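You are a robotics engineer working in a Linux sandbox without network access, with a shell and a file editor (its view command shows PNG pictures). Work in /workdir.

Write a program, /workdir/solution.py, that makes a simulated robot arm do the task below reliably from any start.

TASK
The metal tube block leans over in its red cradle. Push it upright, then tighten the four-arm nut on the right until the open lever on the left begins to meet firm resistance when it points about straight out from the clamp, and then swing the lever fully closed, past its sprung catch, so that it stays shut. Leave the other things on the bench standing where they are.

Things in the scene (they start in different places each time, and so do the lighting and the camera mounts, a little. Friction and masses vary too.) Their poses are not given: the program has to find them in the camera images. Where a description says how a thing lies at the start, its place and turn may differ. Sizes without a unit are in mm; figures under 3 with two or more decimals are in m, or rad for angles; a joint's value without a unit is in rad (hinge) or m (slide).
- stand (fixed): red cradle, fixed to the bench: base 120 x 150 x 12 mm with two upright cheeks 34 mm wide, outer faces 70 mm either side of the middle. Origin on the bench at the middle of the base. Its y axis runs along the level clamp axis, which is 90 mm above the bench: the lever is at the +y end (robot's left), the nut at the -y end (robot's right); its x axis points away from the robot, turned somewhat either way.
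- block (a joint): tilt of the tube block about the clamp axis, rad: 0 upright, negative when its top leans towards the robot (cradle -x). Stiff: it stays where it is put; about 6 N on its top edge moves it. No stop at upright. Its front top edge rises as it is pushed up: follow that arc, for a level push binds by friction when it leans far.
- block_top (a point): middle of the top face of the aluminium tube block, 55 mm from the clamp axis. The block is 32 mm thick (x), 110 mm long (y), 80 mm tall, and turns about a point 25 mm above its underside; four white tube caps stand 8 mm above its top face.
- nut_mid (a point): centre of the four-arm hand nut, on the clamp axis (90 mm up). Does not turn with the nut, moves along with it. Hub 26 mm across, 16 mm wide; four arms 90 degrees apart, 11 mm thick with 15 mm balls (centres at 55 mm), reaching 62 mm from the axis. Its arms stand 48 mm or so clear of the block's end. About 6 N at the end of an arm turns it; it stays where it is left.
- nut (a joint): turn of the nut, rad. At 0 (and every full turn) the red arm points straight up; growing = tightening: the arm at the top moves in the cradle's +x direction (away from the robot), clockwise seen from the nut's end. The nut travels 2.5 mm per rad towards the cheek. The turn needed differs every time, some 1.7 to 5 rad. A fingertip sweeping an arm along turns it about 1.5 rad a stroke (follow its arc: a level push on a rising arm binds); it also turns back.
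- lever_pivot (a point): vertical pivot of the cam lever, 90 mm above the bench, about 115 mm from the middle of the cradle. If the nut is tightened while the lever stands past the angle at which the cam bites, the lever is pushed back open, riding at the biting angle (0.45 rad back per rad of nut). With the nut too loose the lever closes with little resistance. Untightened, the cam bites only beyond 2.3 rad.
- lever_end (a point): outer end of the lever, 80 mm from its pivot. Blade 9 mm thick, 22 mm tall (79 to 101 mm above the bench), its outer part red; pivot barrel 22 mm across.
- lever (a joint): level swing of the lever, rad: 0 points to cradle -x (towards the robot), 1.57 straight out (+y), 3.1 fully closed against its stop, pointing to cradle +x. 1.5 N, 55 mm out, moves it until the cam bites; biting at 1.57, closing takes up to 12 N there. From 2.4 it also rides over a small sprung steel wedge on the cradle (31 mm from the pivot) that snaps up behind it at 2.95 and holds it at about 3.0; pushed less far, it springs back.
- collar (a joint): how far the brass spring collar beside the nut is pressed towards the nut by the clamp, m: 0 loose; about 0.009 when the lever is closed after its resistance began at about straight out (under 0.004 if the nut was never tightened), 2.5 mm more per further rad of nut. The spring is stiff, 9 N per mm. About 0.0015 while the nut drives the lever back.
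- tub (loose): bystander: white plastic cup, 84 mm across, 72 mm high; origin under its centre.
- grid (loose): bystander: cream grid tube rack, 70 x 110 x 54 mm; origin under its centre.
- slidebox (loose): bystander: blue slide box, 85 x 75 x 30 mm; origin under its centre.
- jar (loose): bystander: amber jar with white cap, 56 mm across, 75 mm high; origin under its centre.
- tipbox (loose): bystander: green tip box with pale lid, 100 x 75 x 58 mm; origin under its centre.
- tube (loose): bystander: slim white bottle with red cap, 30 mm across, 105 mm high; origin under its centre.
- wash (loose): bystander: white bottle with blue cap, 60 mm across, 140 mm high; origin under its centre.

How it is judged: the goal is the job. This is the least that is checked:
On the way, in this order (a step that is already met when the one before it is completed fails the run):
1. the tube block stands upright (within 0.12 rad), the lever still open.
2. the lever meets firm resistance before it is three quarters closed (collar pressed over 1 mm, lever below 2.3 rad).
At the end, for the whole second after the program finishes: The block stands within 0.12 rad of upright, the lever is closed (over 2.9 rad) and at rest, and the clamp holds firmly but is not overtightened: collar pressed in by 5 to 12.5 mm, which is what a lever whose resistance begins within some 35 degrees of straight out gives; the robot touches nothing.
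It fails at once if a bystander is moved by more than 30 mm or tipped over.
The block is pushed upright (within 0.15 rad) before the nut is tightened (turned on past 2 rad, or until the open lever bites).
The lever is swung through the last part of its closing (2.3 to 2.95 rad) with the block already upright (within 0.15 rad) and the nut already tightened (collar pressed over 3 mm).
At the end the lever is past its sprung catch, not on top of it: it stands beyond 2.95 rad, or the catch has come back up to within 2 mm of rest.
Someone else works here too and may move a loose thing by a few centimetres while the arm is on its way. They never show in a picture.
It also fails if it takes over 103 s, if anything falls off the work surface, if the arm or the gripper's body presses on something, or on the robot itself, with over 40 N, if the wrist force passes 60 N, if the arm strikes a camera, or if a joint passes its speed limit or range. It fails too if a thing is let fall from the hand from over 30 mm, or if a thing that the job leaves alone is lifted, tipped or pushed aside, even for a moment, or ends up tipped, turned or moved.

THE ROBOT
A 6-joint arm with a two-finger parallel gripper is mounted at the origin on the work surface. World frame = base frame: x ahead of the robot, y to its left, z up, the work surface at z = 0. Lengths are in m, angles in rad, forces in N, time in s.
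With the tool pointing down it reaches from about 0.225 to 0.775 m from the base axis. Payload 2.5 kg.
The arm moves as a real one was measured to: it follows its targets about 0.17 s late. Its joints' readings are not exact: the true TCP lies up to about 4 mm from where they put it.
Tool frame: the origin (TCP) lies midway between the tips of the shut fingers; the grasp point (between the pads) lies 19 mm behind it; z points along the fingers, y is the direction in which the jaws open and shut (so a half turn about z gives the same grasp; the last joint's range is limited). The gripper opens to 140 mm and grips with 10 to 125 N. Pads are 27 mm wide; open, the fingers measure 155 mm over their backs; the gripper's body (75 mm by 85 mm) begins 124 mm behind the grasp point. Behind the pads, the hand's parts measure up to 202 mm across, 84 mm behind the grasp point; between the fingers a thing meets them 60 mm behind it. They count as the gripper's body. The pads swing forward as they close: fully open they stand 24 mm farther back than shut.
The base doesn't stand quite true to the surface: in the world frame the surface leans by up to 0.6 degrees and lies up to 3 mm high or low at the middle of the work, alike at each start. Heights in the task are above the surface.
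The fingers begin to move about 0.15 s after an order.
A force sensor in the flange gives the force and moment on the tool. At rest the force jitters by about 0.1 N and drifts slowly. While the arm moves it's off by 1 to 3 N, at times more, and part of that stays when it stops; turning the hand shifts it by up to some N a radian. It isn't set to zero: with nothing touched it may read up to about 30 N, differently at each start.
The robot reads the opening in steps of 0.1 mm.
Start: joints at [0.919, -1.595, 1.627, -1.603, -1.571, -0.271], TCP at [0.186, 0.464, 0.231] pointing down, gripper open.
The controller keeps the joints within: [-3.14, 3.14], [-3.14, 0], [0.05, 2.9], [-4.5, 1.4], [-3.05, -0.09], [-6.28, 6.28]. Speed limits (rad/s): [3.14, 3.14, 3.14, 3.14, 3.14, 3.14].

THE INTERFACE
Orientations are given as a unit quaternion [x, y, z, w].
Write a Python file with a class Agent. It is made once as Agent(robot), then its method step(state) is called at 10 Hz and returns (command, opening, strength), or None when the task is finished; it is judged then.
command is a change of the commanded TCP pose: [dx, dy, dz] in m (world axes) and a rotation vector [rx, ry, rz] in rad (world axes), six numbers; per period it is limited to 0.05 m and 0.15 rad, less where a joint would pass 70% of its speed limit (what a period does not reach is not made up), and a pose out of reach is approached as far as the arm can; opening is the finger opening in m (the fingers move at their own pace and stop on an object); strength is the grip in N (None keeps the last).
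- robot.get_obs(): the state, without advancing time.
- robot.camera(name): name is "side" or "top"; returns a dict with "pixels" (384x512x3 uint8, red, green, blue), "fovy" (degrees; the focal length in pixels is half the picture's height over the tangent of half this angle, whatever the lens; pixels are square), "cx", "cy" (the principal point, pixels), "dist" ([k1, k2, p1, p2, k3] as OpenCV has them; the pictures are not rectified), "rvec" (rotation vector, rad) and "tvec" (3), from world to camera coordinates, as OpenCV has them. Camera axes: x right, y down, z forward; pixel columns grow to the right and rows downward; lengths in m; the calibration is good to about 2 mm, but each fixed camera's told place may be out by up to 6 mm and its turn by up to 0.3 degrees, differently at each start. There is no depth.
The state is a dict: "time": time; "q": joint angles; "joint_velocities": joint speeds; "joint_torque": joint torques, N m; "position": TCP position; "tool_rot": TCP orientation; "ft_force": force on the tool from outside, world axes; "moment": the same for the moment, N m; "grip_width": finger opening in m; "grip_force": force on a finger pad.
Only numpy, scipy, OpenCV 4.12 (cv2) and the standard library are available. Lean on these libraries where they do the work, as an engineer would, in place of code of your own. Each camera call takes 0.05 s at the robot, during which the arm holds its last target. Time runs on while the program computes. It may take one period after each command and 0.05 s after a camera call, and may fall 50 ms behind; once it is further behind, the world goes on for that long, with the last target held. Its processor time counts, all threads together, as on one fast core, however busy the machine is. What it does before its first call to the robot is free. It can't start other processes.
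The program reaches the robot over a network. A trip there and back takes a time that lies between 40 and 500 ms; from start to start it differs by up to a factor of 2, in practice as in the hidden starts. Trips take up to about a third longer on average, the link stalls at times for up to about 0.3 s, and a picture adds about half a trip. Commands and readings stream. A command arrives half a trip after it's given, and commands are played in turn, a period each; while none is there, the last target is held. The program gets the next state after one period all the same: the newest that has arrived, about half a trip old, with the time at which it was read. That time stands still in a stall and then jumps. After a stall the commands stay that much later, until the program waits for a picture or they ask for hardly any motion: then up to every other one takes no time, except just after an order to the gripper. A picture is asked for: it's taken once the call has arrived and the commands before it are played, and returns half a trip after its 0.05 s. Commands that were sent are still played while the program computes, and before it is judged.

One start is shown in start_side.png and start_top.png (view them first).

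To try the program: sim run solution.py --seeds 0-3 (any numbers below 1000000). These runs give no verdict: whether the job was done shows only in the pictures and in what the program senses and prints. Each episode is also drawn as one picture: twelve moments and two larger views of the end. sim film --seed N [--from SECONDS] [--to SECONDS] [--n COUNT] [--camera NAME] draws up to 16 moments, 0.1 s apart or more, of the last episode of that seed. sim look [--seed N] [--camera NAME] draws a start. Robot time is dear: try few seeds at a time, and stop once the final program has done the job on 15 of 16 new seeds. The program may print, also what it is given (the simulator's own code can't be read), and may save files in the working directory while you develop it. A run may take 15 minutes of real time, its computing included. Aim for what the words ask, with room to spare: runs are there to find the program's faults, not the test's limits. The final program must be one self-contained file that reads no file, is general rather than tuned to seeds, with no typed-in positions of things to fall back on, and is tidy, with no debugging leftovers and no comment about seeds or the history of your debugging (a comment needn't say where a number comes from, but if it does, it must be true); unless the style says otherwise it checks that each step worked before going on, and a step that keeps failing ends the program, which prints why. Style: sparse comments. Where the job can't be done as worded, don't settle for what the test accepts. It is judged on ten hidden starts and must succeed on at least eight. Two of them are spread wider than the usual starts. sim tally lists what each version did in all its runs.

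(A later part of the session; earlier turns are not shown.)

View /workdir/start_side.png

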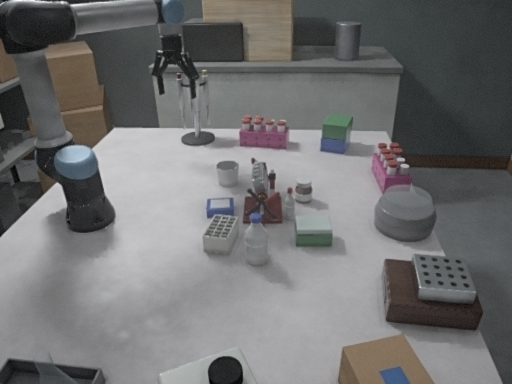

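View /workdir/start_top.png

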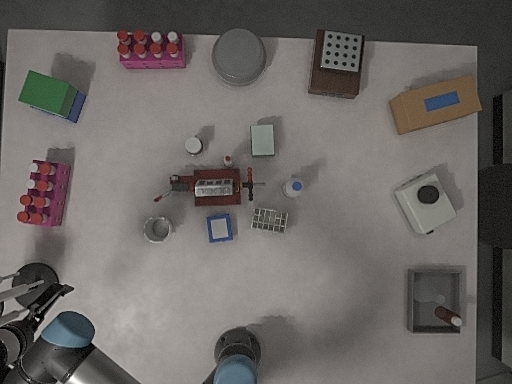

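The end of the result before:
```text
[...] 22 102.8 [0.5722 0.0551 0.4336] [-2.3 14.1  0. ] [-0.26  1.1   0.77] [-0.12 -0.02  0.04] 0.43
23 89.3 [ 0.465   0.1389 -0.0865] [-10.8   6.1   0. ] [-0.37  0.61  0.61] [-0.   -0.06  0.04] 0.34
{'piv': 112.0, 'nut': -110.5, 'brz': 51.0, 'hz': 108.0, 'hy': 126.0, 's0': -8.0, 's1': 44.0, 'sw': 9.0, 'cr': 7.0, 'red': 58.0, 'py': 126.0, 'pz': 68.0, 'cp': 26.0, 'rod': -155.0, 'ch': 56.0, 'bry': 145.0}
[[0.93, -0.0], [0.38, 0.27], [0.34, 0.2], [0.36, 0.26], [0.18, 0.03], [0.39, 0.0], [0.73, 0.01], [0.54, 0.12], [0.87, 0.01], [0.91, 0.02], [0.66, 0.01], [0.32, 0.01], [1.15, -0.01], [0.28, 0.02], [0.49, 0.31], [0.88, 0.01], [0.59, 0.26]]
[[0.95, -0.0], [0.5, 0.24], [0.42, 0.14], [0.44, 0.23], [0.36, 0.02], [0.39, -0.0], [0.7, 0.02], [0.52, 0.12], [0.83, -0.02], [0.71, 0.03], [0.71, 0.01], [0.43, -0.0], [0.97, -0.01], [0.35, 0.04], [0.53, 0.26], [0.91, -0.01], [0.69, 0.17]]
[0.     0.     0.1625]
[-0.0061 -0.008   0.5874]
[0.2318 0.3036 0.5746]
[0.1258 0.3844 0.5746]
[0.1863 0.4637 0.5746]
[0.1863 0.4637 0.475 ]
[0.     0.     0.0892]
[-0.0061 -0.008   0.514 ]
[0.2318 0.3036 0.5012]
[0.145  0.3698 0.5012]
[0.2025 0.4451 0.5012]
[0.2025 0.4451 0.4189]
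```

```bash
cd /workdir; cat > solution.py <<'E'
"""Push the tube block upright, set the nut with the lever as a gauge, and close the lever.

All pushing is done with the shut fingers pointing down. The lever is first swung past straight
out; tightening the nut then drives it back, and it shows the angle at which the cam bites.
Cradle-frame lengths are in mm, world lengths in m.
"""
import cv2
import numpy as np
from scipy.spatial.transform import Rotation

cv2.setNumThreads(1)

PERIOD = 0.1
AXIS_Z, PIVOT_Y = 90.0, 115.0
BLOCK, NUT, LEVER = range(3)
LEVER_PER_NUT = 0.45
GAUGE_ANGLE, BITE_ANGLE = 2.15, 1.6
FINGER_X, FINGER_Y = 7.5, 13.5
HOVER_Z = 185.0
GRIP = 100.0

(BENCH, BASE, RED, BRACKET, DARK, HOUSING, STEEL, BRASS, BLOCK_TOP, BLOCK_SIDE, BLOCK_END,
 SLOT, CAP, ARM, RED_ARM, BLADE, RED_TIP) = range(17)
# Usual (brightness, redness) of each surface above, relative to the bench's brightness.
SHADES = np.array([(.95, 0), (.42, .27), (.37, .2), (.4, .26), (.25, 0), (.39, 0), (.72, 0), (.53, .12),
                   (.9, 0), (.8, 0), (.7, 0), (.33, 0), (1.1, 0), (.28, 0), (.5, .3), (.88, 0),
                   (.6, .27)])


class Failure(Exception):
    pass


def rot_y(a):
    return np.array([[np.cos(a), 0, np.sin(a)], [0, 1, 0], [-np.sin(a), 0, np.cos(a)]])


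def rot_z(a):
    return np.array([[np.cos(a), -np.sin(a), 0], [np.sin(a), np.cos(a), 0], [0, 0, 1]])


def to_world(pose, points):
    return np.asarray(points) @ rot_z(pose[2]).T / 1000 + (pose[0], pose[1], 0)


def box(x, y, z):
    return np.array([(a, b, c) for a in x for b in y for c in z], float)


def cylinder(axis, centre, radius, ends):
    a = np.linspace(0, 2 * np.pi, 12, endpoint=False)
    ring = np.add(centre, radius * np.c_[np.cos(a), np.sin(a)])
    return np.vstack([np.insert(ring, axis, e, axis=1) for e in ends])


def nut_y(nut):
    return -110.5 + 2.5 * nut


class Model:
    """The clamp as convex parts, in slabs along its axis so that they can be painted far to near."""

    def __init__(self):
        def cheek(y):
            return np.vstack([box((-17, 17), y, (12,)), cylinder(1, (0, AXIS_Z), 17, y)])

        arm = np.vstack([cylinder(2, (0, 0), 5.5, (10,)), cylinder(2, (0, 0), 6.2, (59,))])
        tubes = (-39, -13, 13, 39)
        back = ([(BLOCK_SIDE, box((16,), (-55, 55), (-25, 55)))]
                + [(SLOT, box((16,), (y - 8.5, y + 8.5), (-10, 44))) for y in tubes])
        slabs = [
            (np.inf, None, [(RED, box((-60, 60), (-75, 75), (0, 12))),
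                            (BASE, box((-60, 60), (-75, 75), (12,))),
                            (BRACKET, box((15, 38), (60, 145), (47, 52))),
                            (DARK, cylinder(2, (31, 126), 12, (52, 69))),
                            (STEEL, box((25, 37), (119, 133), (69, 74)))]),
            (900, LEVER, [(BLADE, box((-56, 0), (-4.5, 4.5), (-11, 11))),
                          (RED_TIP, box((-79, -56), (-4.5, 4.5), (-11, 11)))]),
            (105, None, [(DARK, box((-11, 11), (80, 126), (76, 108))),
                         (HOUSING, box((-11, 11), (80, 126), (108,)))]),
            (76, None, [(BRASS, cylinder(1, (0, AXIS_Z), 15, (73, 80)))]),
            (65, None, [(RED, cheek((58, 70)))]),
            (0, BLOCK, [(BLOCK_END, box((-16, 16), (-55, 55), (-25, 55)))]
             + back + [(label, p * (-1, 1, 1)) for label, p in back]
             + [(BLOCK_TOP, box((-16, 16), (-55, 55), (55,)))]
             + [(CAP, cylinder(2, (0, y), 8, (55, 63))) for y in tubes]),
            (-65, None, [(RED, cheek((-70, -58)))]),
            (-80, None, [(BRASS, cylinder(1, (0, AXIS_Z), 14, (-84, -78)))]),
            (-90, NUT, [(ARM, cylinder(1, (0, 0), 8, (8, 18)))]),
            (-108, NUT, [(ARM if k else RED_ARM, arm @ rot_y(k * np.pi / 2).T) for k in range(4)]
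             + [(ARM, cylinder(1, (0, 0), 13, (-8, 8)))]),
            (-135, None, [(STEEL, cylinder(1, (0, AXIS_Z), 5, (-155, -116)))]),
        ]
        self.parts, points, owners = [], [], []
        for y, owner, parts in slabs:
            for label, p in parts:
                facing = np.sign(p[0, 0]) if label in (BLOCK_SIDE, SLOT) else 0
                self.parts.append((y, label, facing, slice(len(points), len(points) + len(p))))
                points += list(p)
                owners += [owner] * len(p)
        self.points = np.array(points)
        self.rows = [np.array([o == joint for o in owners]) for joint in (BLOCK, NUT, LEVER)]

    def posed(self, joints):
        p = self.points.copy()
        frames = [(rot_y(joints[BLOCK]), 0), (rot_y(joints[NUT]), nut_y(joints[NUT])),
                  (rot_z(-joints[LEVER]), PIVOT_Y)]
        for rows, (turn, y) in zip(self.rows, frames):
            p[rows] = p[rows] @ turn.T + (0, y, AXIS_Z)
        return p


MODEL = Model()


def arm_capsules(tcp):
    """Rough (start, end, radius) outline of the hand, wrist and forearm with the tool pointing down."""
    up = np.array([0, 0, 1.0])
    out, left, _ = rot_z(np.arctan2(tcp[1], tcp[0]) - np.arcsin(.133 / np.hypot(*tcp[:2]))).T
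    wrist = tcp + .344 * up
    inner = wrist - .1 * out
    end = inner - .133 * left
    reach, rise = end @ out, end[2] - .163
    span = np.hypot(reach, rise)
    lift = np.arctan2(rise, reach) + np.arccos(min(1, (span ** 2 + .425 ** 2 - .392 ** 2) / (.85 * span)))
    elbow = .425 * np.cos(lift) * out + (.163 + .425 * np.sin(lift)) * up
    return [(tcp + .01 * up, tcp + .08 * up, .022), (tcp + .11 * up, wrist, .062),
            (wrist, inner, .058), (inner, end, .058), (end, elbow, .058)]


class View:
    """One camera's picture of the clamp, compared with a drawing of the model."""
    SCALE = 3

    def __init__(self, shot):
        self.rot = cv2.Rodrigues(np.asarray(shot['rvec'], float))[0]
        self.shift = np.asarray(shot['tvec'], float)
        self.eye = -self.rot.T @ self.shift
        self.pixels = shot['pixels']
        self.focal = len(self.pixels) / 2 / np.tan(np.radians(shot['fovy']) / 2)
        self.centre = np.array([shot['cx'], shot['cy']])
        self.dist = np.asarray(shot['dist'], float)
        self.shades = SHADES.copy()

    def project(self, points):
        # Much faster than cv2.projectPoints, which also works out Jacobians.
        c = points @ self.rot.T + self.shift
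        x, y = c[..., 0] / c[..., 2], c[..., 1] / c[..., 2]
        k1, k2, p1, p2, k3 = self.dist
        r = x * x + y * y
        k = 1 + r * (k1 + r * (k2 + r * k3))
        return np.stack([x * k + 2 * p1 * x * y + p2 * (r + 2 * x * x),
                         y * k + 2 * p2 * x * y + p1 * (r + 2 * y * y)], -1) * self.focal + self.centre

    def hidden(self, uv, tcp):
        """Which pixels the arm may cover."""
        covered = np.zeros(uv.shape[:-1], bool)
        for start, end, radius in arm_capsules(tcp):
            a, b = self.project(np.array([start, end]))
            t = np.clip((uv - a) @ (b - a) / ((b - a) @ (b - a) + 1e-9), 0, 1)
            depth = (start + t[..., None] * (end - start) - self.eye) @ self.rot[2]
            covered |= np.linalg.norm(uv - a - t[..., None] * (b - a), axis=-1) < radius * self.focal / depth
        return covered

    def find_base(self):
        """Coarse cradle pose: the best match of the base's red rim on a plan of the bench."""
        r, g, b = cv2.split(self.pixels.astype(np.float32))
        red = np.clip((r - g - 2 * np.abs(b - g)) / (r + g + b + 30) * 3, 0, .3)
        cell = .004
        grid = np.dstack(np.meshgrid(np.arange(.25, .9, cell), np.arange(-.45, .45, cell), [.012], indexing='ij'))
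        plan = cv2.remap(red, self.project(grid).astype(np.float32), None, cv2.INTER_LINEAR)
        around = np.dstack(np.meshgrid(*[np.arange(-25, 26) * cell * 1000] * 2, [0], indexing='ij'))
        matches = []
        for yaw in np.arange(-1.2, 1.21, .05):
            x, y, _ = np.abs(around @ rot_z(yaw)).transpose(2, 0, 1)
            out = np.maximum(x - 60, y - 75)
            kernel = 1.0 * ((out < 0) & (out > -16)) - 1.0 * ((out > 0) & (out < 14))
            score = cv2.filter2D(plan, -1, kernel)
            at = np.unravel_index(score.argmax(), score.shape)
            matches.append((score[at], *grid[at][:2], yaw))
        score, *pose = max(matches)
        if score < 35:
            raise Failure('the red cradle is not in the top picture')
        return np.array(pose)

    def frame(self, pose):
        self.pose = np.array(pose)
        bounds = np.vstack([box((-70, 70), (-165, 85), (0, 160)), box((-90, 90), (85, 205), (70, 110))])
        uv = self.project(to_world(pose, bounds))
        self.lo = np.maximum(uv.min(0).astype(int) - 2, 0)
        self.hi = np.minimum(uv.max(0).astype(int) + 3, self.pixels.shape[1::-1])

    def load(self, pixels, tcp):
        uv = np.dstack(np.meshgrid(*map(np.arange, self.lo, self.hi)))
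        self.visible = ~self.hidden(uv, tcp)
        rgb = pixels[self.lo[1]:self.hi[1], self.lo[0]:self.hi[0]].astype(np.float32)
        rgb /= np.percentile(rgb[self.visible], 60, axis=0).astype(np.float32)
        self.seen = cv2.GaussianBlur(rgb @ np.float32([[.3, 1], [.59, -1], [.11, 0]]), (0, 0), .6)

    def labels(self, pose, joints):
        uv = self.project(to_world(pose, MODEL.posed(joints)))
        uv = np.round(((uv - self.lo + .5) * self.SCALE - .5) * 16).astype(np.int32)
        eye = (self.eye - to_world(pose, (0, 0, AXIS_Z))) @ rot_z(pose[2]) * 1000
        facing = np.sign(eye @ rot_y(joints[BLOCK])[:, 0])
        red_arm_near = eye @ rot_y(joints[NUT])[:, 2] > 0
        image = np.zeros((self.hi - self.lo)[::-1] * self.SCALE, np.uint8)
        for _, label, side, rows in sorted(
                MODEL.parts, key=lambda p: (-abs(p[0] - eye[1]), p[1] == RED_ARM and red_arm_near)):
            if side in (0, facing):
                cv2.fillConvexPoly(image, cv2.convexHull(uv[rows]), label, cv2.LINE_8, 4)
        return image

    def soften(self, image):
        small = cv2.resize(image, self.visible.shape[::-1], interpolation=cv2.INTER_AREA)
        return cv2.GaussianBlur(small, (5, 5), .8)

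    def draw(self, pose, joints):
        labels = self.labels(pose, joints)
        tables = np.zeros((2, 256), np.float32)
        tables[:, :len(SHADES)] = self.shades.T
        return cv2.merge([self.soften(cv2.LUT(labels, t)) for t in tables])

    def misfit(self, pose, joints):
        e = (self.draw(pose, joints) - self.seen) * np.float32([5, 10]) * self.visible[..., None]
        return (e / np.sqrt(1 + e * e / 4)).ravel()

    def cost(self, pose, joints):
        e = self.misfit(pose, joints)
        return float(e @ e)

    def learn_shades(self, joints):
        labels = self.labels(self.pose, joints)
        cover = np.stack([self.soften(np.float32(labels == k))[self.visible] for k in range(len(SHADES))], 1)
        prior = 3.0
        self.shades = np.linalg.solve(cover.T @ cover + prior * np.eye(len(SHADES)),
                                      cover.T @ self.seen[self.visible] + prior * SHADES)

    def refine(self, joints, free):
        """Gauss-Newton on the chosen entries of (x, y, yaw, block, nut, lever), in steps of about half a pixel."""
        v = np.r_[self.pose, joints]
        step = np.array([.0012, .0012, .01, .025, .03, .02])

        def f(u):
            return self.misfit(u[:3], u[3:])

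        for _ in range(4):
            jac = np.stack([(f(v + d) - f(v - d)) / 2 for d in np.diag(step)[free]], 1)
            move = -np.linalg.solve(jac.T @ jac + .1 * np.eye(len(free)), jac.T @ f(v))
            v[free] += np.clip(1.3 * move, -3, 3) * step[free]
        self.pose = v[:3]
        return v[3:]

    def search(self, joints, joint, low, high):
        """The joints with one of them set to its best value in a range, and how clearly that value wins."""
        trials = np.tile(joints, (int((high - low) / .06) + 1, 1))
        trials[:, joint] = np.linspace(low, high, len(trials))
        costs = np.array([self.cost(self.pose, t) for t in trials])
        return trials[costs.argmin()], np.median(costs) - costs.min()

    def measure(self, joints, joint, low, high):
        self.shades = SHADES.copy()
        joints, margin = self.search(joints, joint, low, high)
        for _ in range(2):
            self.learn_shades(joints)
            joints = self.refine(joints, [3 + joint])
        return joints[joint], margin


def survey(top, side, tcp):
    """Fit the clamp in each camera, and return its joints and its pose between the two."""
    top.frame(top.find_base())
    top.load(top.pixels, tcp)
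    joints = top.refine(np.array([-.4, .8, .8]), [0, 1, 2])
    for joint, low, high in ((BLOCK, -1.2, .5), (LEVER, -.1, 2.2), (NUT, -.8, 2.4)):
        joints, _ = top.search(joints, joint, low, high)
    for _ in range(2):
        top.learn_shades(joints)
        joints = top.refine(joints, [0, 1, 2, 3, 4, 5])

    side.frame(top.pose)
    side.load(side.pixels, tcp)
    shifts = box(np.arange(-.02, .021, .004), np.arange(-.028, .029, .007), (0,))
    side.pose = min(top.pose + shifts, key=lambda pose: side.cost(pose, joints))
    joints, _ = side.search(joints, NUT, -.8, 2.4)
    for _ in range(2):
        side.learn_shades(joints)
        joints = side.refine(joints, [0, 1, 4])

    # The side camera's slanting view makes it the worse judge of y.
    return joints, top.pose + (side.pose - top.pose) * (.5, .2, 0)


def block_contact(tilt):
    """Fingertip place that holds the block's front top edge at this tilt."""
    edge = rot_y(tilt) @ (-16, 0, 55)
    return edge + (-FINGER_X, 0, AXIS_Z - 11)


def nut_contact(angle, y):
    """Fingertip place behind a nut arm at this angle from upright: on its ball while it rises, then on its shaft."""
    s, c = np.sin(angle), np.cos(angle)
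    height = 55 * c - 13 if angle < 0 else 42 * c + 5.5 * s
    return np.array([min(55 * s - 7.5, 42 * s - 5.5 * c) - FINGER_X, y, AXIS_Z + height])


def lever_heading(angle):
    return np.array([np.sin(angle), np.cos(angle), 0])


def lever_contact(angle):
    """Fingertip place against the back of the lever's blade at this angle."""
    ahead = lever_heading(angle)
    standoff = 4.5 + np.abs(ahead) @ (FINGER_X, FINGER_Y, 0)
    return (-63 * np.cos(angle), PIVOT_Y + 63 * np.sin(angle), 86) - standoff * ahead


def arc(contact, start, end):
    return [contact(a) for a in np.linspace(start, end, 25)]


def above(point):
    return np.array([point[0], point[1], HOVER_Z])


class Agent:
    def __init__(self, robot):
        self.robot = robot
        self.script = self.run()

    def step(self, state):
        self.state = state
        command = next(self.script, None)
        return None if command is None else (command, 0.0, GRIP)

    def run(self):
        self.target = np.array(self.state['position'])
        yield np.zeros(6)
        self.views = {name: View(self.robot.camera(name)) for name in ('top', 'side')}
        self.joints, self.pose = survey(self.views['top'], self.views['side'], self.target)
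        print(self.joints, self.pose)
        self.offset = np.zeros(3)
        down = Rotation.from_matrix(rot_z(self.pose[2]) @ [[0, 1, 0], [1, 0, 0], [0, 0, -1]])
        turn = (down * Rotation.from_quat(self.state['tool_rot']).inv()).as_rotvec()
        yield from self.follow([above(block_contact(self.joints[BLOCK]) - (14, 0, 0))], 300, turn=turn)

        for goal in (-.12, 0):
            tilt = self.joints[BLOCK]
            yield from self.push(arc(block_contact, tilt, goal), (1, 0, 0), (1, 0, 0), 20)
            yield from self.look({BLOCK: (-.8, .6)})
            if goal:
                self.offset[0] += block_contact(goal)[0] - block_contact(self.joints[BLOCK])[0]
            print('offset', self.offset)

        start = self.joints[LEVER]
        yield from self.push(arc(lever_contact, start, GAUGE_ANGLE), lever_heading(start), lever_heading(GAUGE_ANGLE), 70)
        yield from self.look({LEVER: (.3, 3.1)})
        for _ in range(6):
            need = (self.joints[LEVER] - BITE_ANGLE) / LEVER_PER_NUT
            if need < .25:
                break
            nut = self.joints[NUT]
            start = (nut + .85) % (np.pi / 2) - .85
            end = min(start + need + .1, 1.1)
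            y = nut_y(nut + (end - start) / 2)
            yield from self.push(arc(lambda a: nut_contact(a, y), start, end), (1, 0, 0), (1, 0, 0), 50)
            self.joints[NUT] += end - start
            print('expect nut', self.joints[NUT])
            yield from self.look({NUT: (nut - .3, nut + 2.3), LEVER: (.5, 2.8)})
        start = self.joints[LEVER]
        first = lever_contact(start) - 12 * lever_heading(start)
        yield from self.follow([above(first)], 250)
        yield from self.follow([first], 120)
        yield from self.wait(6)
        zero = np.array(self.state['ft_force'])
        yield from self.follow(arc(lever_contact, start, 2.75), 35)
        yield from self.follow(arc(lever_contact, 2.75, 3.3), 4, stop=lambda: np.linalg.norm(self.state['ft_force'] - zero) > 24)
        back = self.here() - 10 * lever_heading(3.0)
        yield from self.follow([back], 30)
        yield from self.follow([above(back)], 150)
        yield from self.look({BLOCK: (-.8, .6), LEVER: (1, 3.2)})

    def here(self):
        return (self.target - to_world(self.pose, (0, 0, 0))) @ rot_z(self.pose[2]) * 1000 - self.offset

    def wait(self, periods):
        for _ in range(periods):
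            yield np.zeros(6)

    def follow(self, points, speed, turn=np.zeros(3), stop=None):
        """Move the fingertip along a cradle-frame path; True if `stop` cut it short."""
        path = np.vstack([self.target, to_world(self.pose, np.add(points, self.offset))])
        along = np.r_[0, np.cumsum(np.linalg.norm(np.diff(path, axis=0), axis=1))] * 1000
        if along[-1] < .1:
            return False
        ramp = np.arange(1, 200) * 80.0 * PERIOD
        for count in range(1, 1000):
            k = np.arange(count)
            strides = np.minimum((np.minimum(k, k[::-1]) + 1) * 80.0, speed) * PERIOD
            if strides.sum() >= along[-1]:
                break
        for share, s in zip(strides / strides.sum(), np.cumsum(strides) / strides.sum() * along[-1]):
            if stop and stop():
                return True
            goal = np.array([np.interp(s, along, column) for column in path.T])
            move, self.target = goal - self.target, goal
            yield np.r_[move, share * turn]
        return False

    def push(self, path, way_in, way_out, speed):
        first = path[0] - 14 * np.array(way_in)
        yield from self.follow([above(first)], 250)
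        yield from self.follow([first], 120)
        yield from self.wait(2)
        yield from self.follow(path, speed)
        yield from self.wait(2)
        back = path[-1] - 6 * np.array(way_out)
        yield from self.follow([back], 40)
        yield from self.follow([above(back)], 150)

    def look(self, ranges):
        """Step aside if the arm is in the way, then measure the given joints within their ranges."""
        camera = {BLOCK: 'top', NUT: 'side', LEVER: 'top'}
        regions = {BLOCK: box((-45, 0, 45), (-55, 0, 55), (140,)),
                   NUT: box((-60, 0, 60), (-105,), (90, 150)),
                   LEVER: [(-r * np.cos(a), PIVOT_Y + r * np.sin(a), 100) for r in (50, 90) for a in np.linspace(1, 3.1, 6)]}
        wanted = [(self.views[camera[j]], regions[j]) for j in ranges]
        wanted = [(view, view.project(to_world(view.pose, region))) for view, region in wanted]
        shifts = box(np.arange(-240, 41, 20), np.arange(-300, 301, 20), (0,))
        for shift in sorted(shifts, key=np.linalg.norm):
            place = above(self.here()) + shift
            tcp = to_world(self.pose, place + self.offset)
            if .3 < np.hypot(*tcp[:2]) < .78 and not any(view.hidden(uv, tcp).any() for view, uv in wanted):
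                break
        else:
            raise Failure('the arm cannot get out of the cameras\' way')
        yield from self.follow([place], 300)
        yield from self.wait(2)
        for name in sorted({camera[j] for j in ranges}):
            pixels = self.robot.camera(name)['pixels']
            self.views[name].load(pixels, self.target)
        for joint, (low, high) in ranges.items():
            self.joints[joint], margin = self.views[camera[joint]].measure(self.joints, joint, low, high)
            print(round(self.state['time'], 1), joint, self.joints[joint].round(3), round(margin), shift)
E
cat > dev/wrap.py <<'E'

import pickle as _pk, time as _tm
class _Rob:
    def __init__(s, r, log): s.r, s.log = r, log
    def camera(s, n):
        c = s.r.camera(n); s.log['pics'].append((n, s.log['steps'][-1][0]['time'], c, s.ag.target.copy())); return c
    def get_obs(s): return s.r.get_obs()
_A = Agent
class Agent(_A):
    def __init__(s, robot):
        s.log = dict(pics=[], steps=[]); r = _Rob(robot, s.log); r.ag = s
        _A.__init__(s, r)
    def step(s, st):
        s.log['steps'].append([st, None, None])
        out = None
        try:
            out = _A.step(s, st)
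            s.log['steps'][-1][1:] = s.target.copy(), np.array(getattr(s, 'offset', np.zeros(3)))
            return out
        finally:
            if out is None or len(s.log['steps']) % 100 == 0:
                s.log['pose'] = s.pose
                s.log['vp'] = {k: v.pose for k, v in s.views.items()}
                name = '%d_%d' % (s.pose[0] * 1000, s.pose[1] * 1000)
                _pk.dump(s.log, open('/workdir/data/run_%s.pkl' % name, 'wb'))
                if out is None: print('log', name)
E
cat > dev/go.sh <<'E'
cd /workdir; cat solution.py dev/wrap.py > dev/logged.py; sim run dev/logged.py --seeds $1
E
sh dev/go.sh 0
```

```text
seed 0: ran (55.27 s, 0.4 s of it while the program computed)
  peaks (forces smoothed over 0.04 s; joint_speed as a share of its limit): {'wrist_N': 38.7, 'joint_speed': 0.24}
  printed:
    [-0.36902639  0.62622664  0.81286805] [ 0.50959848 -0.02253438 -0.4813539 ]
    6.8 0 -0.103 1462 [-60.  20.   0.]
    offset [-0.92543288  0.          0.        ]
    10.9 0 -0.007 1811 [-80.   0.   0.]
    offset [-0.92543288  0.          0.        ]
    16.6 2 2.145 219 [-80.  40.   0.]
    expect nut 1.1
    21.0 1 1.091 628 [0. 0. 0.]
    21.0 2 2.141 239 [0. 0. 0.]
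    expect nut 2.3926390956277923
    25.6 1 2.356 354 [0. 0. 0.]
    25.6 2 2.142 238 [0. 0. 0.]
    expect nut 3.659405923699422
    30.4 1 3.578 422 [0. 0. 0.]
    30.4 2 2.141 235 [0. 0. 0.]
    expect nut 4.241592653589793
    33.8 1 4.248 659 [0. 0. 0.]
    33.8 2 2.14 237 [0. 0. 0.]
    expect nut 5.548342721600594
    38.4 1 5.564 519 [0. 0. 0.]
    38.4 2 1.637 230 [0. 0. 0.]
    53.7 0 -0.003 1745 [-140.   60.    0.]
    53.7 2 3.063 279 [-140.   60.    0.]
    log 509_-22
seed 0 drawn, picture: /workdir/pics/film_25_0.png
1 run
```

View /workdir/pics/film_25_0.png

```bash
cd /workdir; cat > dev/tr.py <<'E'
import sys,pickle,numpy as np;sys.path.insert(0,'.')
from solution import *
L=pickle.load(open('data/run_%s.pkl'%sys.argv[1],'rb'));a,b=map(float,sys.argv[2:4]);ev=int(sys.argv[4]) if len(sys.argv)>4 else 1
np.set_printoptions(suppress=True,precision=1,linewidth=150,floatmode='fixed',sign=' ')
p=L['pose'];R=rot_z(p[2]);z=None
for st,tg,off in L['steps'][::ev]:
    if a<=st['time']<=b and tg is not None:
        if z is None: z=st['ft_force']
        c=lambda w:(w-to_world(p,(0,0,0)))@R*1000-off
        print('%.2f'%st['time'],c(tg),c(st['position']),(st['ft_force']-z)@R,'%.1f'%(st['grip_width']*1000))
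E
python3 dev/tr.py 509_-22 3 10.5; echo; python3 dev/tr.py 509_-22 34.5 38; echo; python3 dev/tr.py 509_-22 40.5 53
```

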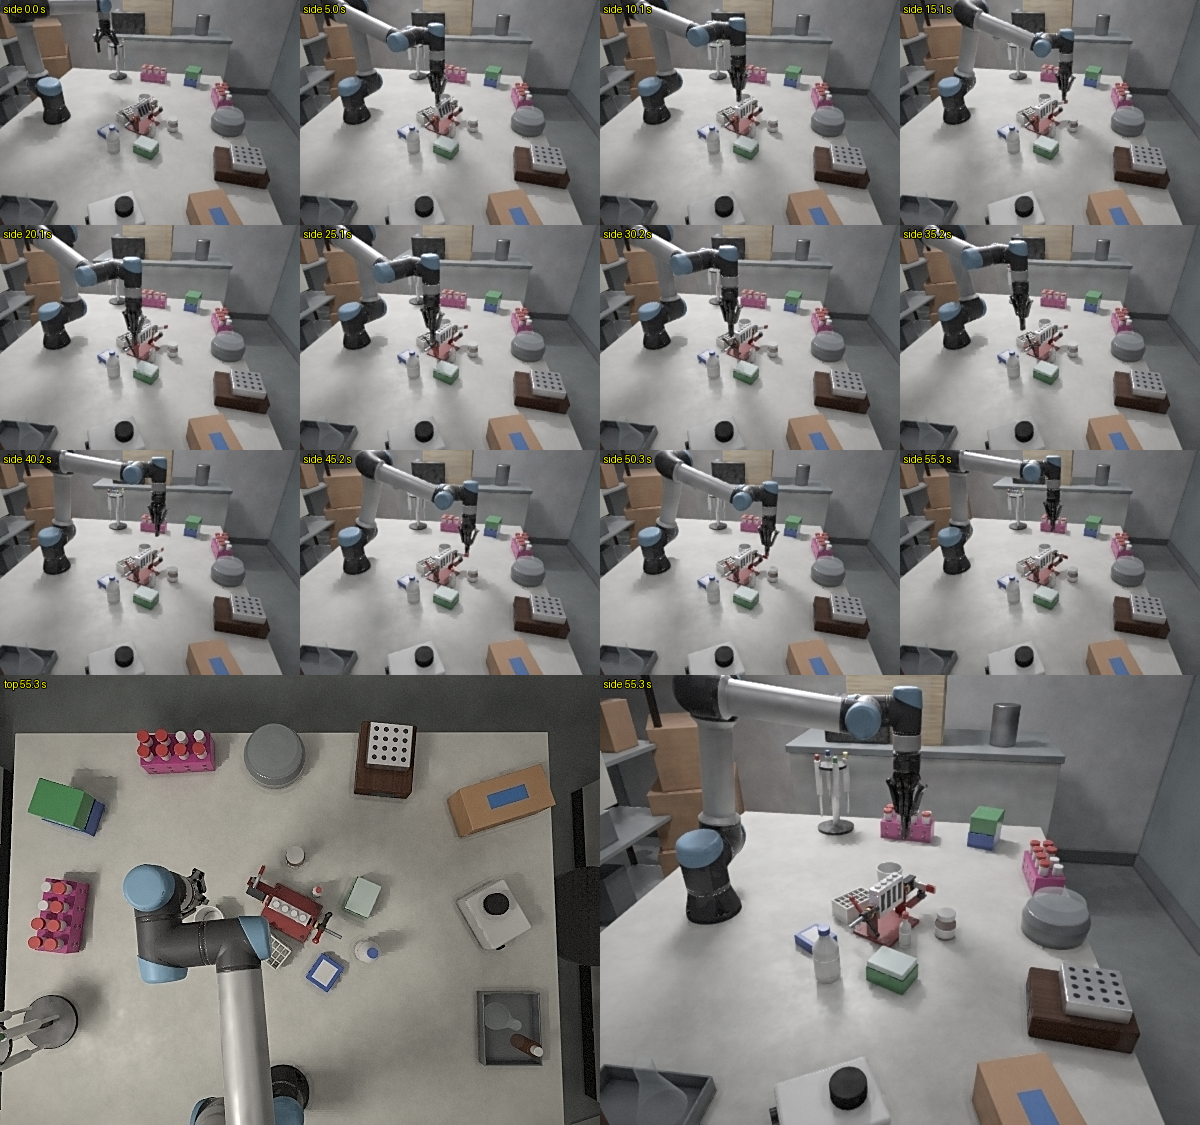

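```text
3.06 [-56.3   0.0 154.8] [-61.9   3.8 184.7] [ 0.0  0.0  0.0] 0.0
3.16 [-56.3   0.0 143.4] [-57.9   1.2 179.4] [-1.3 -0.8 -0.6] 0.0
3.27 [-56.3   0.0 132.1] [-56.6   0.4 169.7] [-1.2 -0.1  0.7] 0.0
3.37 [-56.3   0.0 124.5] [-56.2   0.1 159.0] [-1.2 -1.7 -0.2] 0.0
3.47 [-56.3   0.0 124.5] [-56.1   0.1 147.9] [-2.5  0.1 -0.0] 0.0
3.56 [-56.3   0.0 124.5] [-56.2   0.0 138.0] [-0.9 -0.9 -1.0] 0.0
3.67 [-54.4   0.0 124.5] [-56.4  -0.0 129.2] [-1.5 -0.4 -1.4] 0.0
3.77 [-52.5   0.0 124.5] [-56.3  -0.0 126.0] [-1.5 -0.3 -0.8] 0.0
3.86 [-50.6   0.0 124.5] [-56.1  -0.0 125.0] [-1.6 -0.7 -0.2] 0.0
3.97 [-48.7   0.0 124.5] [-54.8   0.0 124.7] [-2.0 -0.5 -0.8] 0.0
4.07 [-46.8   0.0 124.5] [-53.2   0.0 124.6] [-2.3  0.1  0.2] 0.0
4.17 [-45.0   0.0 124.5] [-51.3   0.0 124.5] [-2.2 -0.3 -0.7] 0.0
4.26 [-43.1   0.0 124.5] [-49.6   0.0 124.5] [-0.9 -0.2 -0.6] 0.0
4.37 [-41.4   0.0 125.2] [-47.6  -0.0 124.5] [-2.2 -0.4 -1.6] 0.0
4.46 [-39.9  -0.0 126.3] [-45.9  -0.0 124.5] [-1.6 -0.2 -1.0] 0.0
4.57 [-38.3  -0.0 127.3] [-44.0   0.0 124.6] [-5.6 -0.4 -0.1] -0.0
4.66 [-36.7   0.0 128.3] [-43.4   0.0 124.6] [-13.1  -1.4   4.2] -0.1
4.76 [-35.1  -0.0 129.2] [-41.9   0.0 125.6] [-15.0  -1.9   7.1] -0.1
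4.86 [-33.4   0.0 130.1] [-40.3   0.0 126.7] [-15.5  -2.3   8.5] -0.1
4.96 [-31.7   0.0 130.9] [-38.6   0.0 127.8] [-15.8  -1.8   9.6] -0.1
5.06 [-30.0   0.0 131.7] [-36.9   0.1 128.8] [-14.2  -1.9   9.3] -0.1
5.16 [-30.0   0.0 131.7] [-35.1   0.1 129.7] [-14.2  -2.5   8.6] -0.1
5.27 [-30.0   0.0 131.7] [-33.2   0.1 130.6] [-11.5  -1.6   7.9] -0.1
5.36 [-33.0   0.0 131.7] [-31.7   0.1 131.3] [-11.3  -0.8   7.3] -0.1
5.46 [-36.0   0.0 131.7] [-31.0   0.1 131.6] [-10.7  -1.4   6.7] -0.1
5.56 [-36.0   0.0 138.7] [-31.0   0.1 131.7] [-7.6 -0.4  4.0] -0.0
5.67 [-36.0   0.0 151.8] [-32.4   0.0 131.7] [-1.0 -0.2 -0.3] -0.0
5.77 [-36.0   0.0 164.9] [-34.6  -0.0 132.6] [-1.3 -0.3 -1.6] -0.0
5.86 [-36.0   0.0 178.0] [-35.6  -0.0 137.2] [-1.1  0.1 -1.8] -0.0
5.96 [-36.0   0.0 185.0] [-35.8   0.0 146.9] [-1.1 -0.2 -1.3] -0.0
6.06 [-42.6   2.2 185.0] [-35.8   0.0 158.9] [-1.2  0.2 -1.4] -0.0
6.17 [-56.0   6.7 185.0] [-35.7   0.1 172.0] [-1.7 -0.5 -0.0] -0.0
6.26 [-76.0  13.3 185.0] [-36.4   0.3 179.7] [-1.1 -1.0 -0.6] -0.0
6.36 [-89.3  17.8 185.0] [-41.2   1.8 183.3] [-0.1 -0.8 -0.6] -0.0
6.47 [-96.0  20.0 185.0] [-53.0   5.8 184.5] [-1.0 -1.4 -0.4] 0.0
6.56 [-96.0  20.0 185.0] [-67.2  10.6 184.9] [-2.0 -2.0 -1.2] -0.0
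6.66 [-96.0  20.0 185.0] [-81.3  15.3 185.1] [-1.1  0.9 -0.6] -0.0
6.77 [-89.3  17.8 185.0] [-90.0  18.5 185.2] [-2.0 -0.7 -1.2] -0.0
7.04 [-77.7  13.3 185.0] [-94.8  20.0 185.0] [-1.6 -0.2 -0.6] -0.0
7.14 [-60.4   6.7 185.0] [-94.1  19.7 185.0] [-2.2  0.1 -0.1] -0.0
7.24 [-48.8   2.2 185.0] [-89.7  18.0 185.1] [-1.9  1.0 -1.7] -0.0
7.34 [-43.0  -0.0 185.0] [-80.2  14.5 185.2] [-1.7 -0.1 -0.7] -0.0
7.44 [-43.0  -0.0 178.4] [-66.8   9.4 185.2] [-2.2  0.1 -1.3] -0.0
7.55 [-43.0  -0.0 168.5] [-54.1   4.4 185.1] [-1.3  0.5 -0.7] 0.0
7.64 [-43.0  -0.0 158.5] [-47.3   1.7 184.1] [-1.0 -0.0 -0.3] -0.0
7.74 [-43.0  -0.0 148.6] [-44.3   0.6 179.4] [-1.7  0.3  0.1] -0.0
7.84 [-43.0  -0.0 138.7] [-43.3   0.2 171.6] [-1.1  0.0  0.4] -0.0
7.94 [-43.0  -0.0 132.1] [-43.0   0.1 162.3] [-1.9 -0.3 -0.0] -0.0
8.04 [-43.0  -0.0 132.1] [-42.9   0.0 152.5] [-1.6  0.4 -0.4] -0.0
8.14 [-43.0  -0.0 132.1] [-43.0   0.0 143.1] [-1.9 -0.6 -0.2] -0.0
8.25 [-41.1  -0.0 132.1] [-43.2  -0.0 135.8] [-1.4 -1.1 -0.3] -0.0
8.35 [-39.1  -0.0 132.1] [-43.1  -0.0 133.2] [-1.6 -1.2  0.5] -0.0
8.45 [-37.1  -0.0 132.1] [-42.7   0.0 132.4] [-2.0 -0.3  0.5] -0.0
8.54 [-35.1  -0.0 132.1] [-41.5   0.0 132.2] [-1.6  0.0 -0.2] -0.0
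8.64 [-33.1  -0.0 132.1] [-39.8   0.0 132.1] [-1.9 -0.9 -0.5] -0.0
8.75 [-31.1   0.0 132.1] [-37.7  -0.0 132.1] [-1.7  0.0 -0.9] -0.0
8.84 [-29.1  -0.0 132.1] [-35.9   0.0 132.1] [-2.0 -0.1 -0.6] -0.0
8.94 [-27.3  -0.0 132.8] [-33.9  -0.0 132.1] [-2.0 -0.7 -0.7] -0.0
9.04 [-25.4  -0.0 133.4] [-31.9   0.0 132.1] [-2.2 -0.9 -0.5] -0.0
9.14 [-23.5  -0.0 134.0] [-30.1   0.0 132.1] [-6.7 -0.4  0.5] -0.0
9.24 [-23.5  -0.0 134.0] [-28.8   0.0 132.5] [-10.7  -1.5   5.8] -0.0
9.35 [-23.5  -0.0 134.0] [-26.7   0.0 133.2] [-9.3 -0.9  5.9] -0.0
9.45 [-26.5  -0.0 134.0] [-25.1   0.0 133.7] [-9.3 -1.1  5.3] -0.0
9.54 [-29.5  -0.0 134.0] [-24.4   0.1 133.9] [-8.9 -1.0  4.8] -0.0
9.64 [-29.5  -0.0 140.7] [-24.2   0.1 134.0] [-7.8 -1.1  4.6] -0.0
9.75 [-29.5  -0.0 153.2] [-25.2   0.0 134.0] [-1.2 -1.2 -1.0] -0.0
9.85 [-29.5  -0.0 165.8] [-27.5  -0.0 134.2] [-1.0 -0.1 -0.6] -0.0
9.94 [-29.5  -0.0 178.3] [-28.9  -0.0 137.2] [-1.5 -0.2 -1.8] -0.0
10.05 [-29.5  -0.0 185.0] [-29.3  -0.0 145.9] [-2.3  0.6 -1.8] -0.0
10.15 [-36.2  -0.0 185.0] [-29.3   0.0 157.1] [-1.4  0.7 -1.6] -0.0
10.24 [-49.5   0.0 185.0] [-29.3   0.0 168.0] [-2.4  0.2 -0.1] -0.0
10.34 [-69.5   0.0 185.0] [-29.4   0.0 177.8] [-1.0 -0.6 -0.6] -0.0
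10.45 [-89.5  -0.0 185.0] [-33.0   0.0 182.9] [-0.9  0.5 -1.2] -0.0

34.58 [-47.4 -98.5 185.0] [   5.3 -100.2  185.0] [ 0.0  0.0  0.0] 0.0
34.69 [-53.7 -98.3 185.0] [-11.5 -99.7 185.2] [-1.0 -0.3  1.4] 0.0
34.79 [-53.7 -98.3 177.6] [-28.2 -99.1 185.3] [-1.2  1.2  0.8] 0.0
34.88 [-53.7 -98.3 166.6] [-40.5 -98.7 185.3] [-2.5  1.4  0.8] -0.0
34.98 [-53.7 -98.3 155.6] [-48.7 -98.4 184.3] [-2.0  0.2  0.6] -0.0
35.09 [-53.7 -98.3 144.6] [-52.0 -98.3 178.4] [-0.3  0.2  1.1] -0.0
35.18 [-53.7 -98.3 133.5] [-53.0 -98.3 170.1] [-2.2  0.2  1.8] 0.0
35.28 [-53.7 -98.3 126.2] [-53.3 -98.3 159.7] [-2.6  0.1  1.4] 0.0
35.38 [-53.7 -98.3 126.2] [-53.4 -98.3 148.9] [-1.0  0.7  1.4] 0.0
35.48 [-53.7 -98.3 126.2] [-53.6 -98.3 138.7] [-1.6 -0.4  0.8] 0.0
35.59 [-48.8 -98.3 126.2] [-53.7 -98.3 130.6] [-1.3 -0.4  0.6] 0.0
35.68 [-44.0 -98.3 126.2] [-53.7 -98.3 127.7] [-1.3  0.3  0.3] 0.0
35.78 [-39.3 -98.3 126.3] [-53.2 -98.2 126.6] [-1.9  0.1  0.9] 0.0
35.88 [-34.9 -98.3 128.3] [-50.3 -98.2 126.3] [-2.4 -0.4  1.1] 0.0
35.98 [-30.3 -98.3 129.8] [-46.1 -98.2 126.3] [-1.7  0.6  1.4] 0.0
36.09 [-25.6 -98.3 131.0] [-41.2 -98.3 126.6] [-2.0  0.7  0.7] 0.0
36.19 [-20.9 -98.3 131.7] [-37.7 -98.2 127.4] [-15.2   0.6   7.1] -0.1
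36.28 [-16.1 -98.3 132.0] [-33.9 -98.1 128.9] [-19.5   1.0  14.0] -0.1
36.39 [-11.3 -98.3 132.3] [-28.6 -98.0 130.4] [-16.6   1.2  12.0] -0.1
36.49 [ -6.5 -98.3 132.3] [-23.7 -98.0 131.3] [-14.5   1.2   9.6] -0.1
36.58 [ -1.7 -98.3 131.9] [-19.3 -98.0 131.8] [-13.0   1.8  10.1] -0.1
36.68 [  3.0 -98.3 131.0] [-14.4 -98.0 132.1] [-12.1   1.5   8.0] -0.1
36.79 [  7.6 -98.3 129.6] [ -9.2 -98.0 132.2] [-11.2   2.2   7.8] -0.1
36.89 [ 12.0 -98.3 127.6] [ -4.5 -97.9 131.9] [-11.9   2.9   8.1] -0.1
36.98 [ 16.1 -98.3 125.1] [ -0.2 -97.8 131.3] [-13.2   4.3  10.6] -0.1
37.08 [ 20.0 -98.3 122.2] [  4.5 -97.6 130.2] [-12.8   4.3  11.2] -0.1
37.18 [ 20.0 -98.3 122.2] [  8.9 -97.6 128.4] [-12.8   4.1  10.7] -0.1
37.28 [ 20.0 -98.3 122.2] [ 13.3 -97.5 126.3] [-11.8   5.4  10.9] -0.1
37.38 [ 17.0 -98.3 122.2] [ 17.0 -97.4 124.1] [-9.4  6.4 10.7] -0.1
37.48 [ 14.0 -98.3 122.2] [ 18.7 -97.3 122.9] [-8.2  6.5  8.9] -0.1
37.58 [ 14.0 -98.3 128.8] [ 19.0 -97.3 122.6] [-6.8  6.9  8.9] -0.1
37.68 [ 14.0 -98.3 141.2] [ 17.9 -97.8 122.6] [-2.4  1.3  5.1] -0.0
37.79 [ 14.0 -98.3 153.6] [ 15.3 -98.2 123.2] [-1.7  0.1  0.4] -0.0
37.88 [ 14.0 -98.3 166.0] [ 14.3 -98.2 127.4] [-2.3 -0.3  0.1] -0.0
37.99 [ 14.0 -98.3 178.4] [ 14.1 -98.3 137.5] [-1.5  1.0 -0.4] -0.0

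40.55 [-20.7 179.5 129.6] [-20.4 179.1 168.9] [ 0.0  0.0  0.0] -0.0
40.65 [-20.7 179.5 117.7] [-20.5 179.4 157.8] [-0.7 -1.2  0.7] -0.0
40.74 [-20.7 179.5 105.8] [-20.5 179.5 147.1] [-0.8 -0.9  0.1] -0.0
40.84 [-20.7 179.5  93.9] [-20.5 179.6 135.3] [-1.4 -1.2  0.1] -0.0
40.95 [-20.7 179.5  86.0] [-20.5 179.6 122.5] [-0.7 -1.5 -0.6] -0.0
41.04 [-20.7 179.5  86.0] [-20.5 179.6 111.6] [-1.2 -0.7  0.1] -0.0
41.15 [-20.7 179.5  86.0] [-20.6 179.5  99.2] [-1.1 -1.0 -0.4] -0.0
41.24 [-20.7 179.5  86.0] [-20.7 179.5  91.3] [-0.4 -0.7 -1.1] -0.0
41.34 [-20.7 179.5  86.0] [-20.7 179.5  87.7] [-0.4 -0.4 -1.1] -0.0
41.45 [-20.7 179.5  86.0] [-20.7 179.5  86.4] [-0.2 -0.7 -0.3] -0.0
41.54 [-20.7 179.5  86.0] [-20.7 179.5  86.1] [-0.7 -0.5 -0.2] -0.0
41.65 [-17.3 179.3  86.0] [-20.7 179.5  86.0] [-0.9 -0.6 -0.7] -0.0
41.75 [-13.9 179.1  86.0] [-20.7 179.5  86.0] [-1.1 -0.2 -0.8] -0.0
41.84 [-10.5 178.8  86.0] [-20.3 179.5  86.0] [-1.5 -0.7 -0.8] -0.0
41.94 [ -7.1 179.0  86.0] [-18.3 179.4  86.0] [-0.4 -1.2 -0.7] -0.0
42.05 [ -3.7 179.4  86.0] [-15.1 179.2  86.0] [-0.9 -0.8 -1.5] -0.0
42.15 [ -0.3 179.7  86.0] [-11.8 179.0  86.0] [-0.9 -0.7 -1.0] -0.0
42.24 [   3.0  179.8   86.0] [ -9.1 179.0  85.9] [-3.9 -1.1  0.4] -0.0
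42.34 [   6.4  179.7   86.0] [ -5.8 179.1  85.9] [-4.7 -3.3  0.6] -0.0
42.44 [   9.8  179.4   86.0] [ -2.6 179.4  85.8] [-5.4 -2.9  0.4] -0.0
42.54 [  13.2  179.0   86.0] [   0.7  179.5   85.7] [-6.2 -2.6 -0.2] -0.0
42.64 [  16.5  178.3   86.0] [   4.1  179.6   85.6] [-5.8 -2.2 -1.2] -0.0
42.74 [  19.8  177.5   86.0] [   7.4  179.4   85.6] [-5.9 -1.8 -1.0] -0.0
42.85 [  23.1  176.5   86.0] [  11.0  179.1   85.6] [-6.6 -1.0 -0.5] -0.0
42.94 [  26.3  175.3   86.0] [  14.0  178.6   85.6] [-7.6 -1.2 -1.4] -0.0
43.04 [  29.4  174.0   86.0] [  17.3  177.9   85.6] [-7.6 -0.6 -0.9] -0.0
43.14 [  32.4  172.4   86.0] [  20.5  177.1   85.6] [-7.3  0.3 -1.0] -0.0
43.25 [  35.3  170.7   86.0] [  23.9  175.9   85.6] [-7.5  0.4 -1.0] -0.0
43.34 [  38.2  168.8   86.0] [  26.8  174.8   85.6] [-8.1  0.4 -1.4] -0.0
43.44 [  40.9  166.8   86.0] [  29.8  173.4   85.6] [-8.1  0.5 -1.5] -0.0
43.54 [  43.5  164.7   86.0] [  32.8  171.8   85.6] [-8.3  1.1 -1.5] -0.0
43.65 [  46.1  162.4   86.0] [  35.9  170.0   85.6] [-8.5  1.7 -1.2] -0.0
43.74 [  48.4  159.9   86.0] [  38.4  168.2   85.6] [-9.1  1.9 -0.8] -0.0
43.85 [  50.7  157.4   86.0] [  41.1  166.1   85.5] [-10.4   3.1  -0.8] -0.0
43.88 [  50.9  157.1   86.0] [  41.7  165.6   85.5] [-10.7   3.5  -0.5] -0.1
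44.05 [  51.2  156.8   86.0] [  45.1  162.3   85.4] [-13.4   4.3   0.0] -0.1
44.14 [  51.4  156.5   86.0] [  46.1  161.3   85.4] [-13.7   6.2  -0.5] -0.1
44.25 [  51.7  156.1   86.0] [  48.2  159.5   85.6] [-6.9  4.5 -2.5] -0.0
44.34 [  51.9  155.8   86.0] [  49.2  158.4   85.5] [-9.0  3.5 -2.5] -0.0
44.44 [  52.1  155.5   86.0] [  49.6  157.8   85.5] [-9.6  4.4 -2.3] -0.0
44.55 [  52.4  155.2   86.0] [  49.9  157.4   85.5] [-9.4  4.3 -2.2] -0.1
44.64 [  52.6  154.9   86.0] [  50.1  157.2   85.5] [-9.8  4.3 -1.9] -0.1
44.74 [  52.8  154.6   86.0] [  50.3  156.9   85.5] [-10.2   4.3  -2.2] -0.1
44.85 [  53.1  154.2   86.0] [  50.6  156.6   85.5] [-10.2   5.0  -1.5] -0.1
44.95 [  53.3  153.9   86.0] [  50.8  156.3   85.5] [-9.5  4.9 -2.1] -0.1
45.05 [  53.5  153.6   86.0] [  51.1  156.0   85.5] [-9.3  4.6 -2.0] -0.1
45.15 [  53.8  153.3   86.0] [  51.3  155.7   85.5] [-9.6  4.6 -2.4] -0.1
45.24 [  54.0  152.9   86.0] [  51.5  155.4   85.5] [-9.8  4.5 -1.8] -0.1
45.35 [  54.2  152.6   86.0] [  51.8  155.0   85.5] [-9.4  4.7 -2.1] -0.1
45.45 [  54.4  152.3   86.0] [  52.0  154.7   85.5] [-9.7  4.8 -2.2] -0.1
45.55 [  54.7  151.9   86.0] [  52.2  154.4   85.5] [-9.2  4.8 -2.0] -0.1
45.64 [  54.9  151.6   86.0] [  52.4  154.1   85.5] [-10.0   5.2  -2.2] -0.1
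45.75 [  55.1  151.3   86.0] [  52.7  153.8   85.5] [-9.6  5.3 -1.9] -0.1
45.85 [  55.3  150.9   86.0] [  52.9  153.4   85.5] [-9.7  5.4 -1.4] -0.1
45.95 [  55.5  150.6   86.0] [  53.1  153.1   85.5] [-9.7  5.3 -1.9] -0.1
46.04 [  55.7  150.3   86.0] [  53.3  152.8   85.5] [-9.4  5.6 -2.1] -0.1
46.14 [  55.9  149.9   86.0] [  53.5  152.5   85.5] [-9.7  5.8 -1.4] -0.1
46.25 [  56.1  149.6   86.0] [  53.8  152.1   85.5] [-9.7  6.0 -1.9] -0.1
46.35 [  56.3  149.2   86.0] [  54.0  151.8   85.5] [-9.5  5.3 -2.0] -0.1
46.45 [  56.5  148.9   86.0] [  54.2  151.5   85.5] [-10.0   5.7  -1.9] -0.1
46.55 [  56.7  148.5   86.0] [  54.4  151.1   85.5] [-9.3  5.8 -1.5] -0.1
46.64 [  56.9  148.2   86.0] [  54.6  150.8   85.5] [-9.1  5.6 -1.8] -0.1
46.75 [  57.1  147.9   86.0] [  54.8  150.5   85.5] [-8.9  5.9 -2.2] -0.0
46.84 [  57.3  147.5   86.0] [  55.0  150.2   85.5] [-9.5  6.3 -1.7] -0.1
46.94 [  57.5  147.2   86.0] [  55.2  149.8   85.5] [-9.3  6.1 -1.8] -0.1
47.04 [  57.7  146.8   86.0] [  55.4  149.5   85.5] [-9.2  6.5 -1.8] -0.1
47.15 [  57.9  146.4   86.0] [  55.6  149.1   85.5] [-8.9  6.7 -1.5] -0.1
47.24 [  58.1  146.1   86.0] [  55.7  148.8   85.5] [-9.8  6.9 -1.9] -0.1
47.34 [  58.2  145.7   86.0] [  56.0  148.5   85.5] [-9.6  6.3 -1.4] -0.1
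47.44 [  58.4  145.4   86.0] [  56.2  148.1   85.5] [-9.3  7.0 -1.6] -0.1
47.54 [  58.6  145.0   86.0] [  56.4  147.8   85.6] [-9.1  6.5 -1.9] -0.1
47.64 [  58.8  144.7   86.0] [  56.5  147.4   85.6] [-8.8  7.1 -2.0] -0.1
47.75 [  58.9  144.3   86.0] [  56.8  147.1   85.6] [-9.3  6.6 -1.9] -0.1
47.85 [  59.1  144.0   86.0] [  56.9  146.7   85.6] [-8.3  6.5 -1.5] -0.0
47.94 [  59.3  143.6   86.0] [  57.1  146.4   85.6] [-8.6  6.9 -1.6] -0.1
48.05 [  59.4  143.2   86.0] [  57.3  146.0   85.6] [-8.0  6.9 -1.7] -0.0
48.15 [  59.6  142.9   86.0] [  57.5  145.7   85.6] [-9.0  6.4 -1.6] -0.0
48.24 [  59.8  142.5   86.0] [  57.6  145.4   85.6] [-8.5  6.5 -1.6] -0.0
48.34 [  59.9  142.1   86.0] [  57.8  145.0   85.6] [-8.6  6.9 -2.0] -0.0
48.44 [  60.1  141.8   86.0] [  57.9  144.6   85.6] [-9.1  7.1 -1.5] -0.1
48.55 [  60.2  141.4   86.0] [  58.1  144.3   85.6] [-8.9  6.7 -1.7] -0.0
48.65 [  60.4  141.0   86.0] [  58.3  143.9   85.6] [-8.7  6.9 -1.7] -0.0
48.74 [  60.5  140.7   86.0] [  58.4  143.6   85.6] [-8.6  7.5 -1.7] -0.0
48.85 [  60.7  140.3   86.0] [  58.6  143.2   85.6] [-8.4  7.4 -2.0] -0.0
48.94 [  60.8  139.9   86.0] [  58.8  142.8   85.6] [-8.3  7.4 -2.0] -0.0
49.04 [  60.9  139.6   86.0] [  58.9  142.5   85.6] [-8.4  8.0 -1.4] -0.0
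49.15 [  61.1  139.2   86.0] [  59.1  142.1   85.6] [-8.8  7.3 -1.1] -0.0
49.25 [  61.2  138.8   86.0] [  59.2  141.7   85.6] [-9.0  7.6 -1.4] -0.0
49.35 [  61.3  138.4   86.0] [  59.4  141.4   85.6] [-9.1  8.2 -1.5] -0.0
49.45 [  61.5  138.1   86.0] [  59.5  141.0   85.6] [-8.4  7.9 -1.3] -0.0
49.54 [  61.6  137.7   86.0] [  60.1  140.2   85.7] [-1.4 -0.0 -0.8] -0.0
49.64 [  61.7  137.3   86.0] [  60.9  139.2   85.9] [-1.6  0.6 -1.7] -0.0
49.74 [  61.9  136.9   86.0] [  61.0  138.9   85.9] [-2.0  1.9 -1.5] -0.0
49.84 [  62.0  136.5   86.0] [  61.1  138.7   85.9] [-2.5  2.6 -1.3] -0.0
49.95 [  62.1  136.2   86.0] [  61.1  138.4   85.9] [-3.2  3.6 -0.8] -0.0
50.04 [  62.2  135.8   86.0] [  61.2  138.2   85.9] [-3.1  4.2 -0.9] -0.0
50.14 [  62.3  135.4   86.0] [  61.2  137.9   85.9] [-3.5  5.0 -0.9] -0.0
50.25 [  62.4  135.0   86.0] [  61.3  137.7   85.9] [-3.8  5.8 -0.8] -0.0
50.34 [  62.6  134.6   86.0] [  61.3  137.4   85.9] [-4.3  6.4 -0.7] -0.0
50.44 [  62.7  134.3   86.0] [  61.4  137.1   85.9] [-4.5  6.8 -0.9] -0.0
50.54 [  62.8  133.9   86.0] [  61.4  136.9   85.9] [-5.2  8.1 -1.3] -0.0
50.64 [  62.9  133.5   86.0] [  61.5  136.7   85.9] [-5.7  9.9 -1.6] -0.0
50.73 [  63.0  133.1   86.0] [  61.5  136.5   85.9] [-6.2 10.7 -1.1] -0.0
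50.73 [  63.1  132.7   86.0] [  61.5  136.5   85.9] [-6.2 10.7 -1.1] -0.0
50.95 [  63.2  132.3   86.0] [  61.6  136.2   85.9] [-6.7 13.8 -1.5] -0.0
51.04 [  63.3  132.0   86.0] [  61.6  136.0   85.9] [-6.8 15.0 -1.7] -0.0
51.14 [  63.4  131.6   86.0] [  61.6  135.9   85.9] [-8.0 16.5 -1.8] -0.0
51.25 [  63.5  131.2   86.0] [  61.6  135.7   85.9] [-7.5 18.3 -1.9] -0.0
51.34 [  63.7  130.8   86.0] [  61.7  135.5   85.9] [-8.1 19.9 -2.0] -0.0
51.44 [  63.8  130.4   86.0] [  61.7  135.4   85.9] [-8.4 21.1 -2.1] -0.0
51.54 [  63.4  132.9   86.0] [  61.7  135.2   85.9] [-9.0 23.0 -2.1] -0.0
51.64 [  63.1  135.4   86.0] [  61.8  135.1   86.0] [-8.7 24.4 -1.7] -0.0
51.74 [  62.7  137.9   86.0] [  61.8  134.9   85.9] [-9.0 26.0 -2.6] -0.0
51.84 [  62.4  140.3   86.0] [  61.7  135.0   85.9] [-9.8 25.2 -2.9] -0.0
51.95 [  62.4  140.3   93.5] [  61.7  135.5   85.9] [-9.7 17.5 -1.6] -0.0
52.05 [  62.4  140.3  107.5] [  61.7  136.4   85.8] [-8.7  8.0 -1.2] -0.0
52.14 [  62.4  140.3  121.5] [  62.2  137.3   85.9] [-1.6  0.2 -1.6] -0.0
52.25 [  62.4  140.3  135.5] [  62.4  138.9   86.7] [-0.8 -1.2 -2.6] -0.0
52.34 [  62.4  140.3  149.5] [  62.2  139.8   91.1] [-1.3 -1.0 -2.3] -0.0
52.45 [  62.4  140.3  163.5] [  62.3  140.2  102.1] [-0.1 -1.4 -0.1] -0.0
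52.54 [  62.4  140.3  177.5] [  62.5  140.3  113.9] [-0.1 -0.8 -1.0] -0.0
52.65 [  62.4  140.3  185.0] [  62.5  140.4  128.7] [-0.1 -0.3 -1.2] -0.0
52.75 [  55.2  143.4  185.0] [  62.6  140.4  142.7] [-0.9 -0.6 -1.8] -0.0
52.85 [  40.8  149.6  185.0] [  62.6  140.4  156.6] [-0.0 -0.1 -0.7] -0.0
52.94 [  19.3  158.8  185.0] [  62.6  140.5  169.0] [-0.6 -0.9 -0.7] -0.0
```

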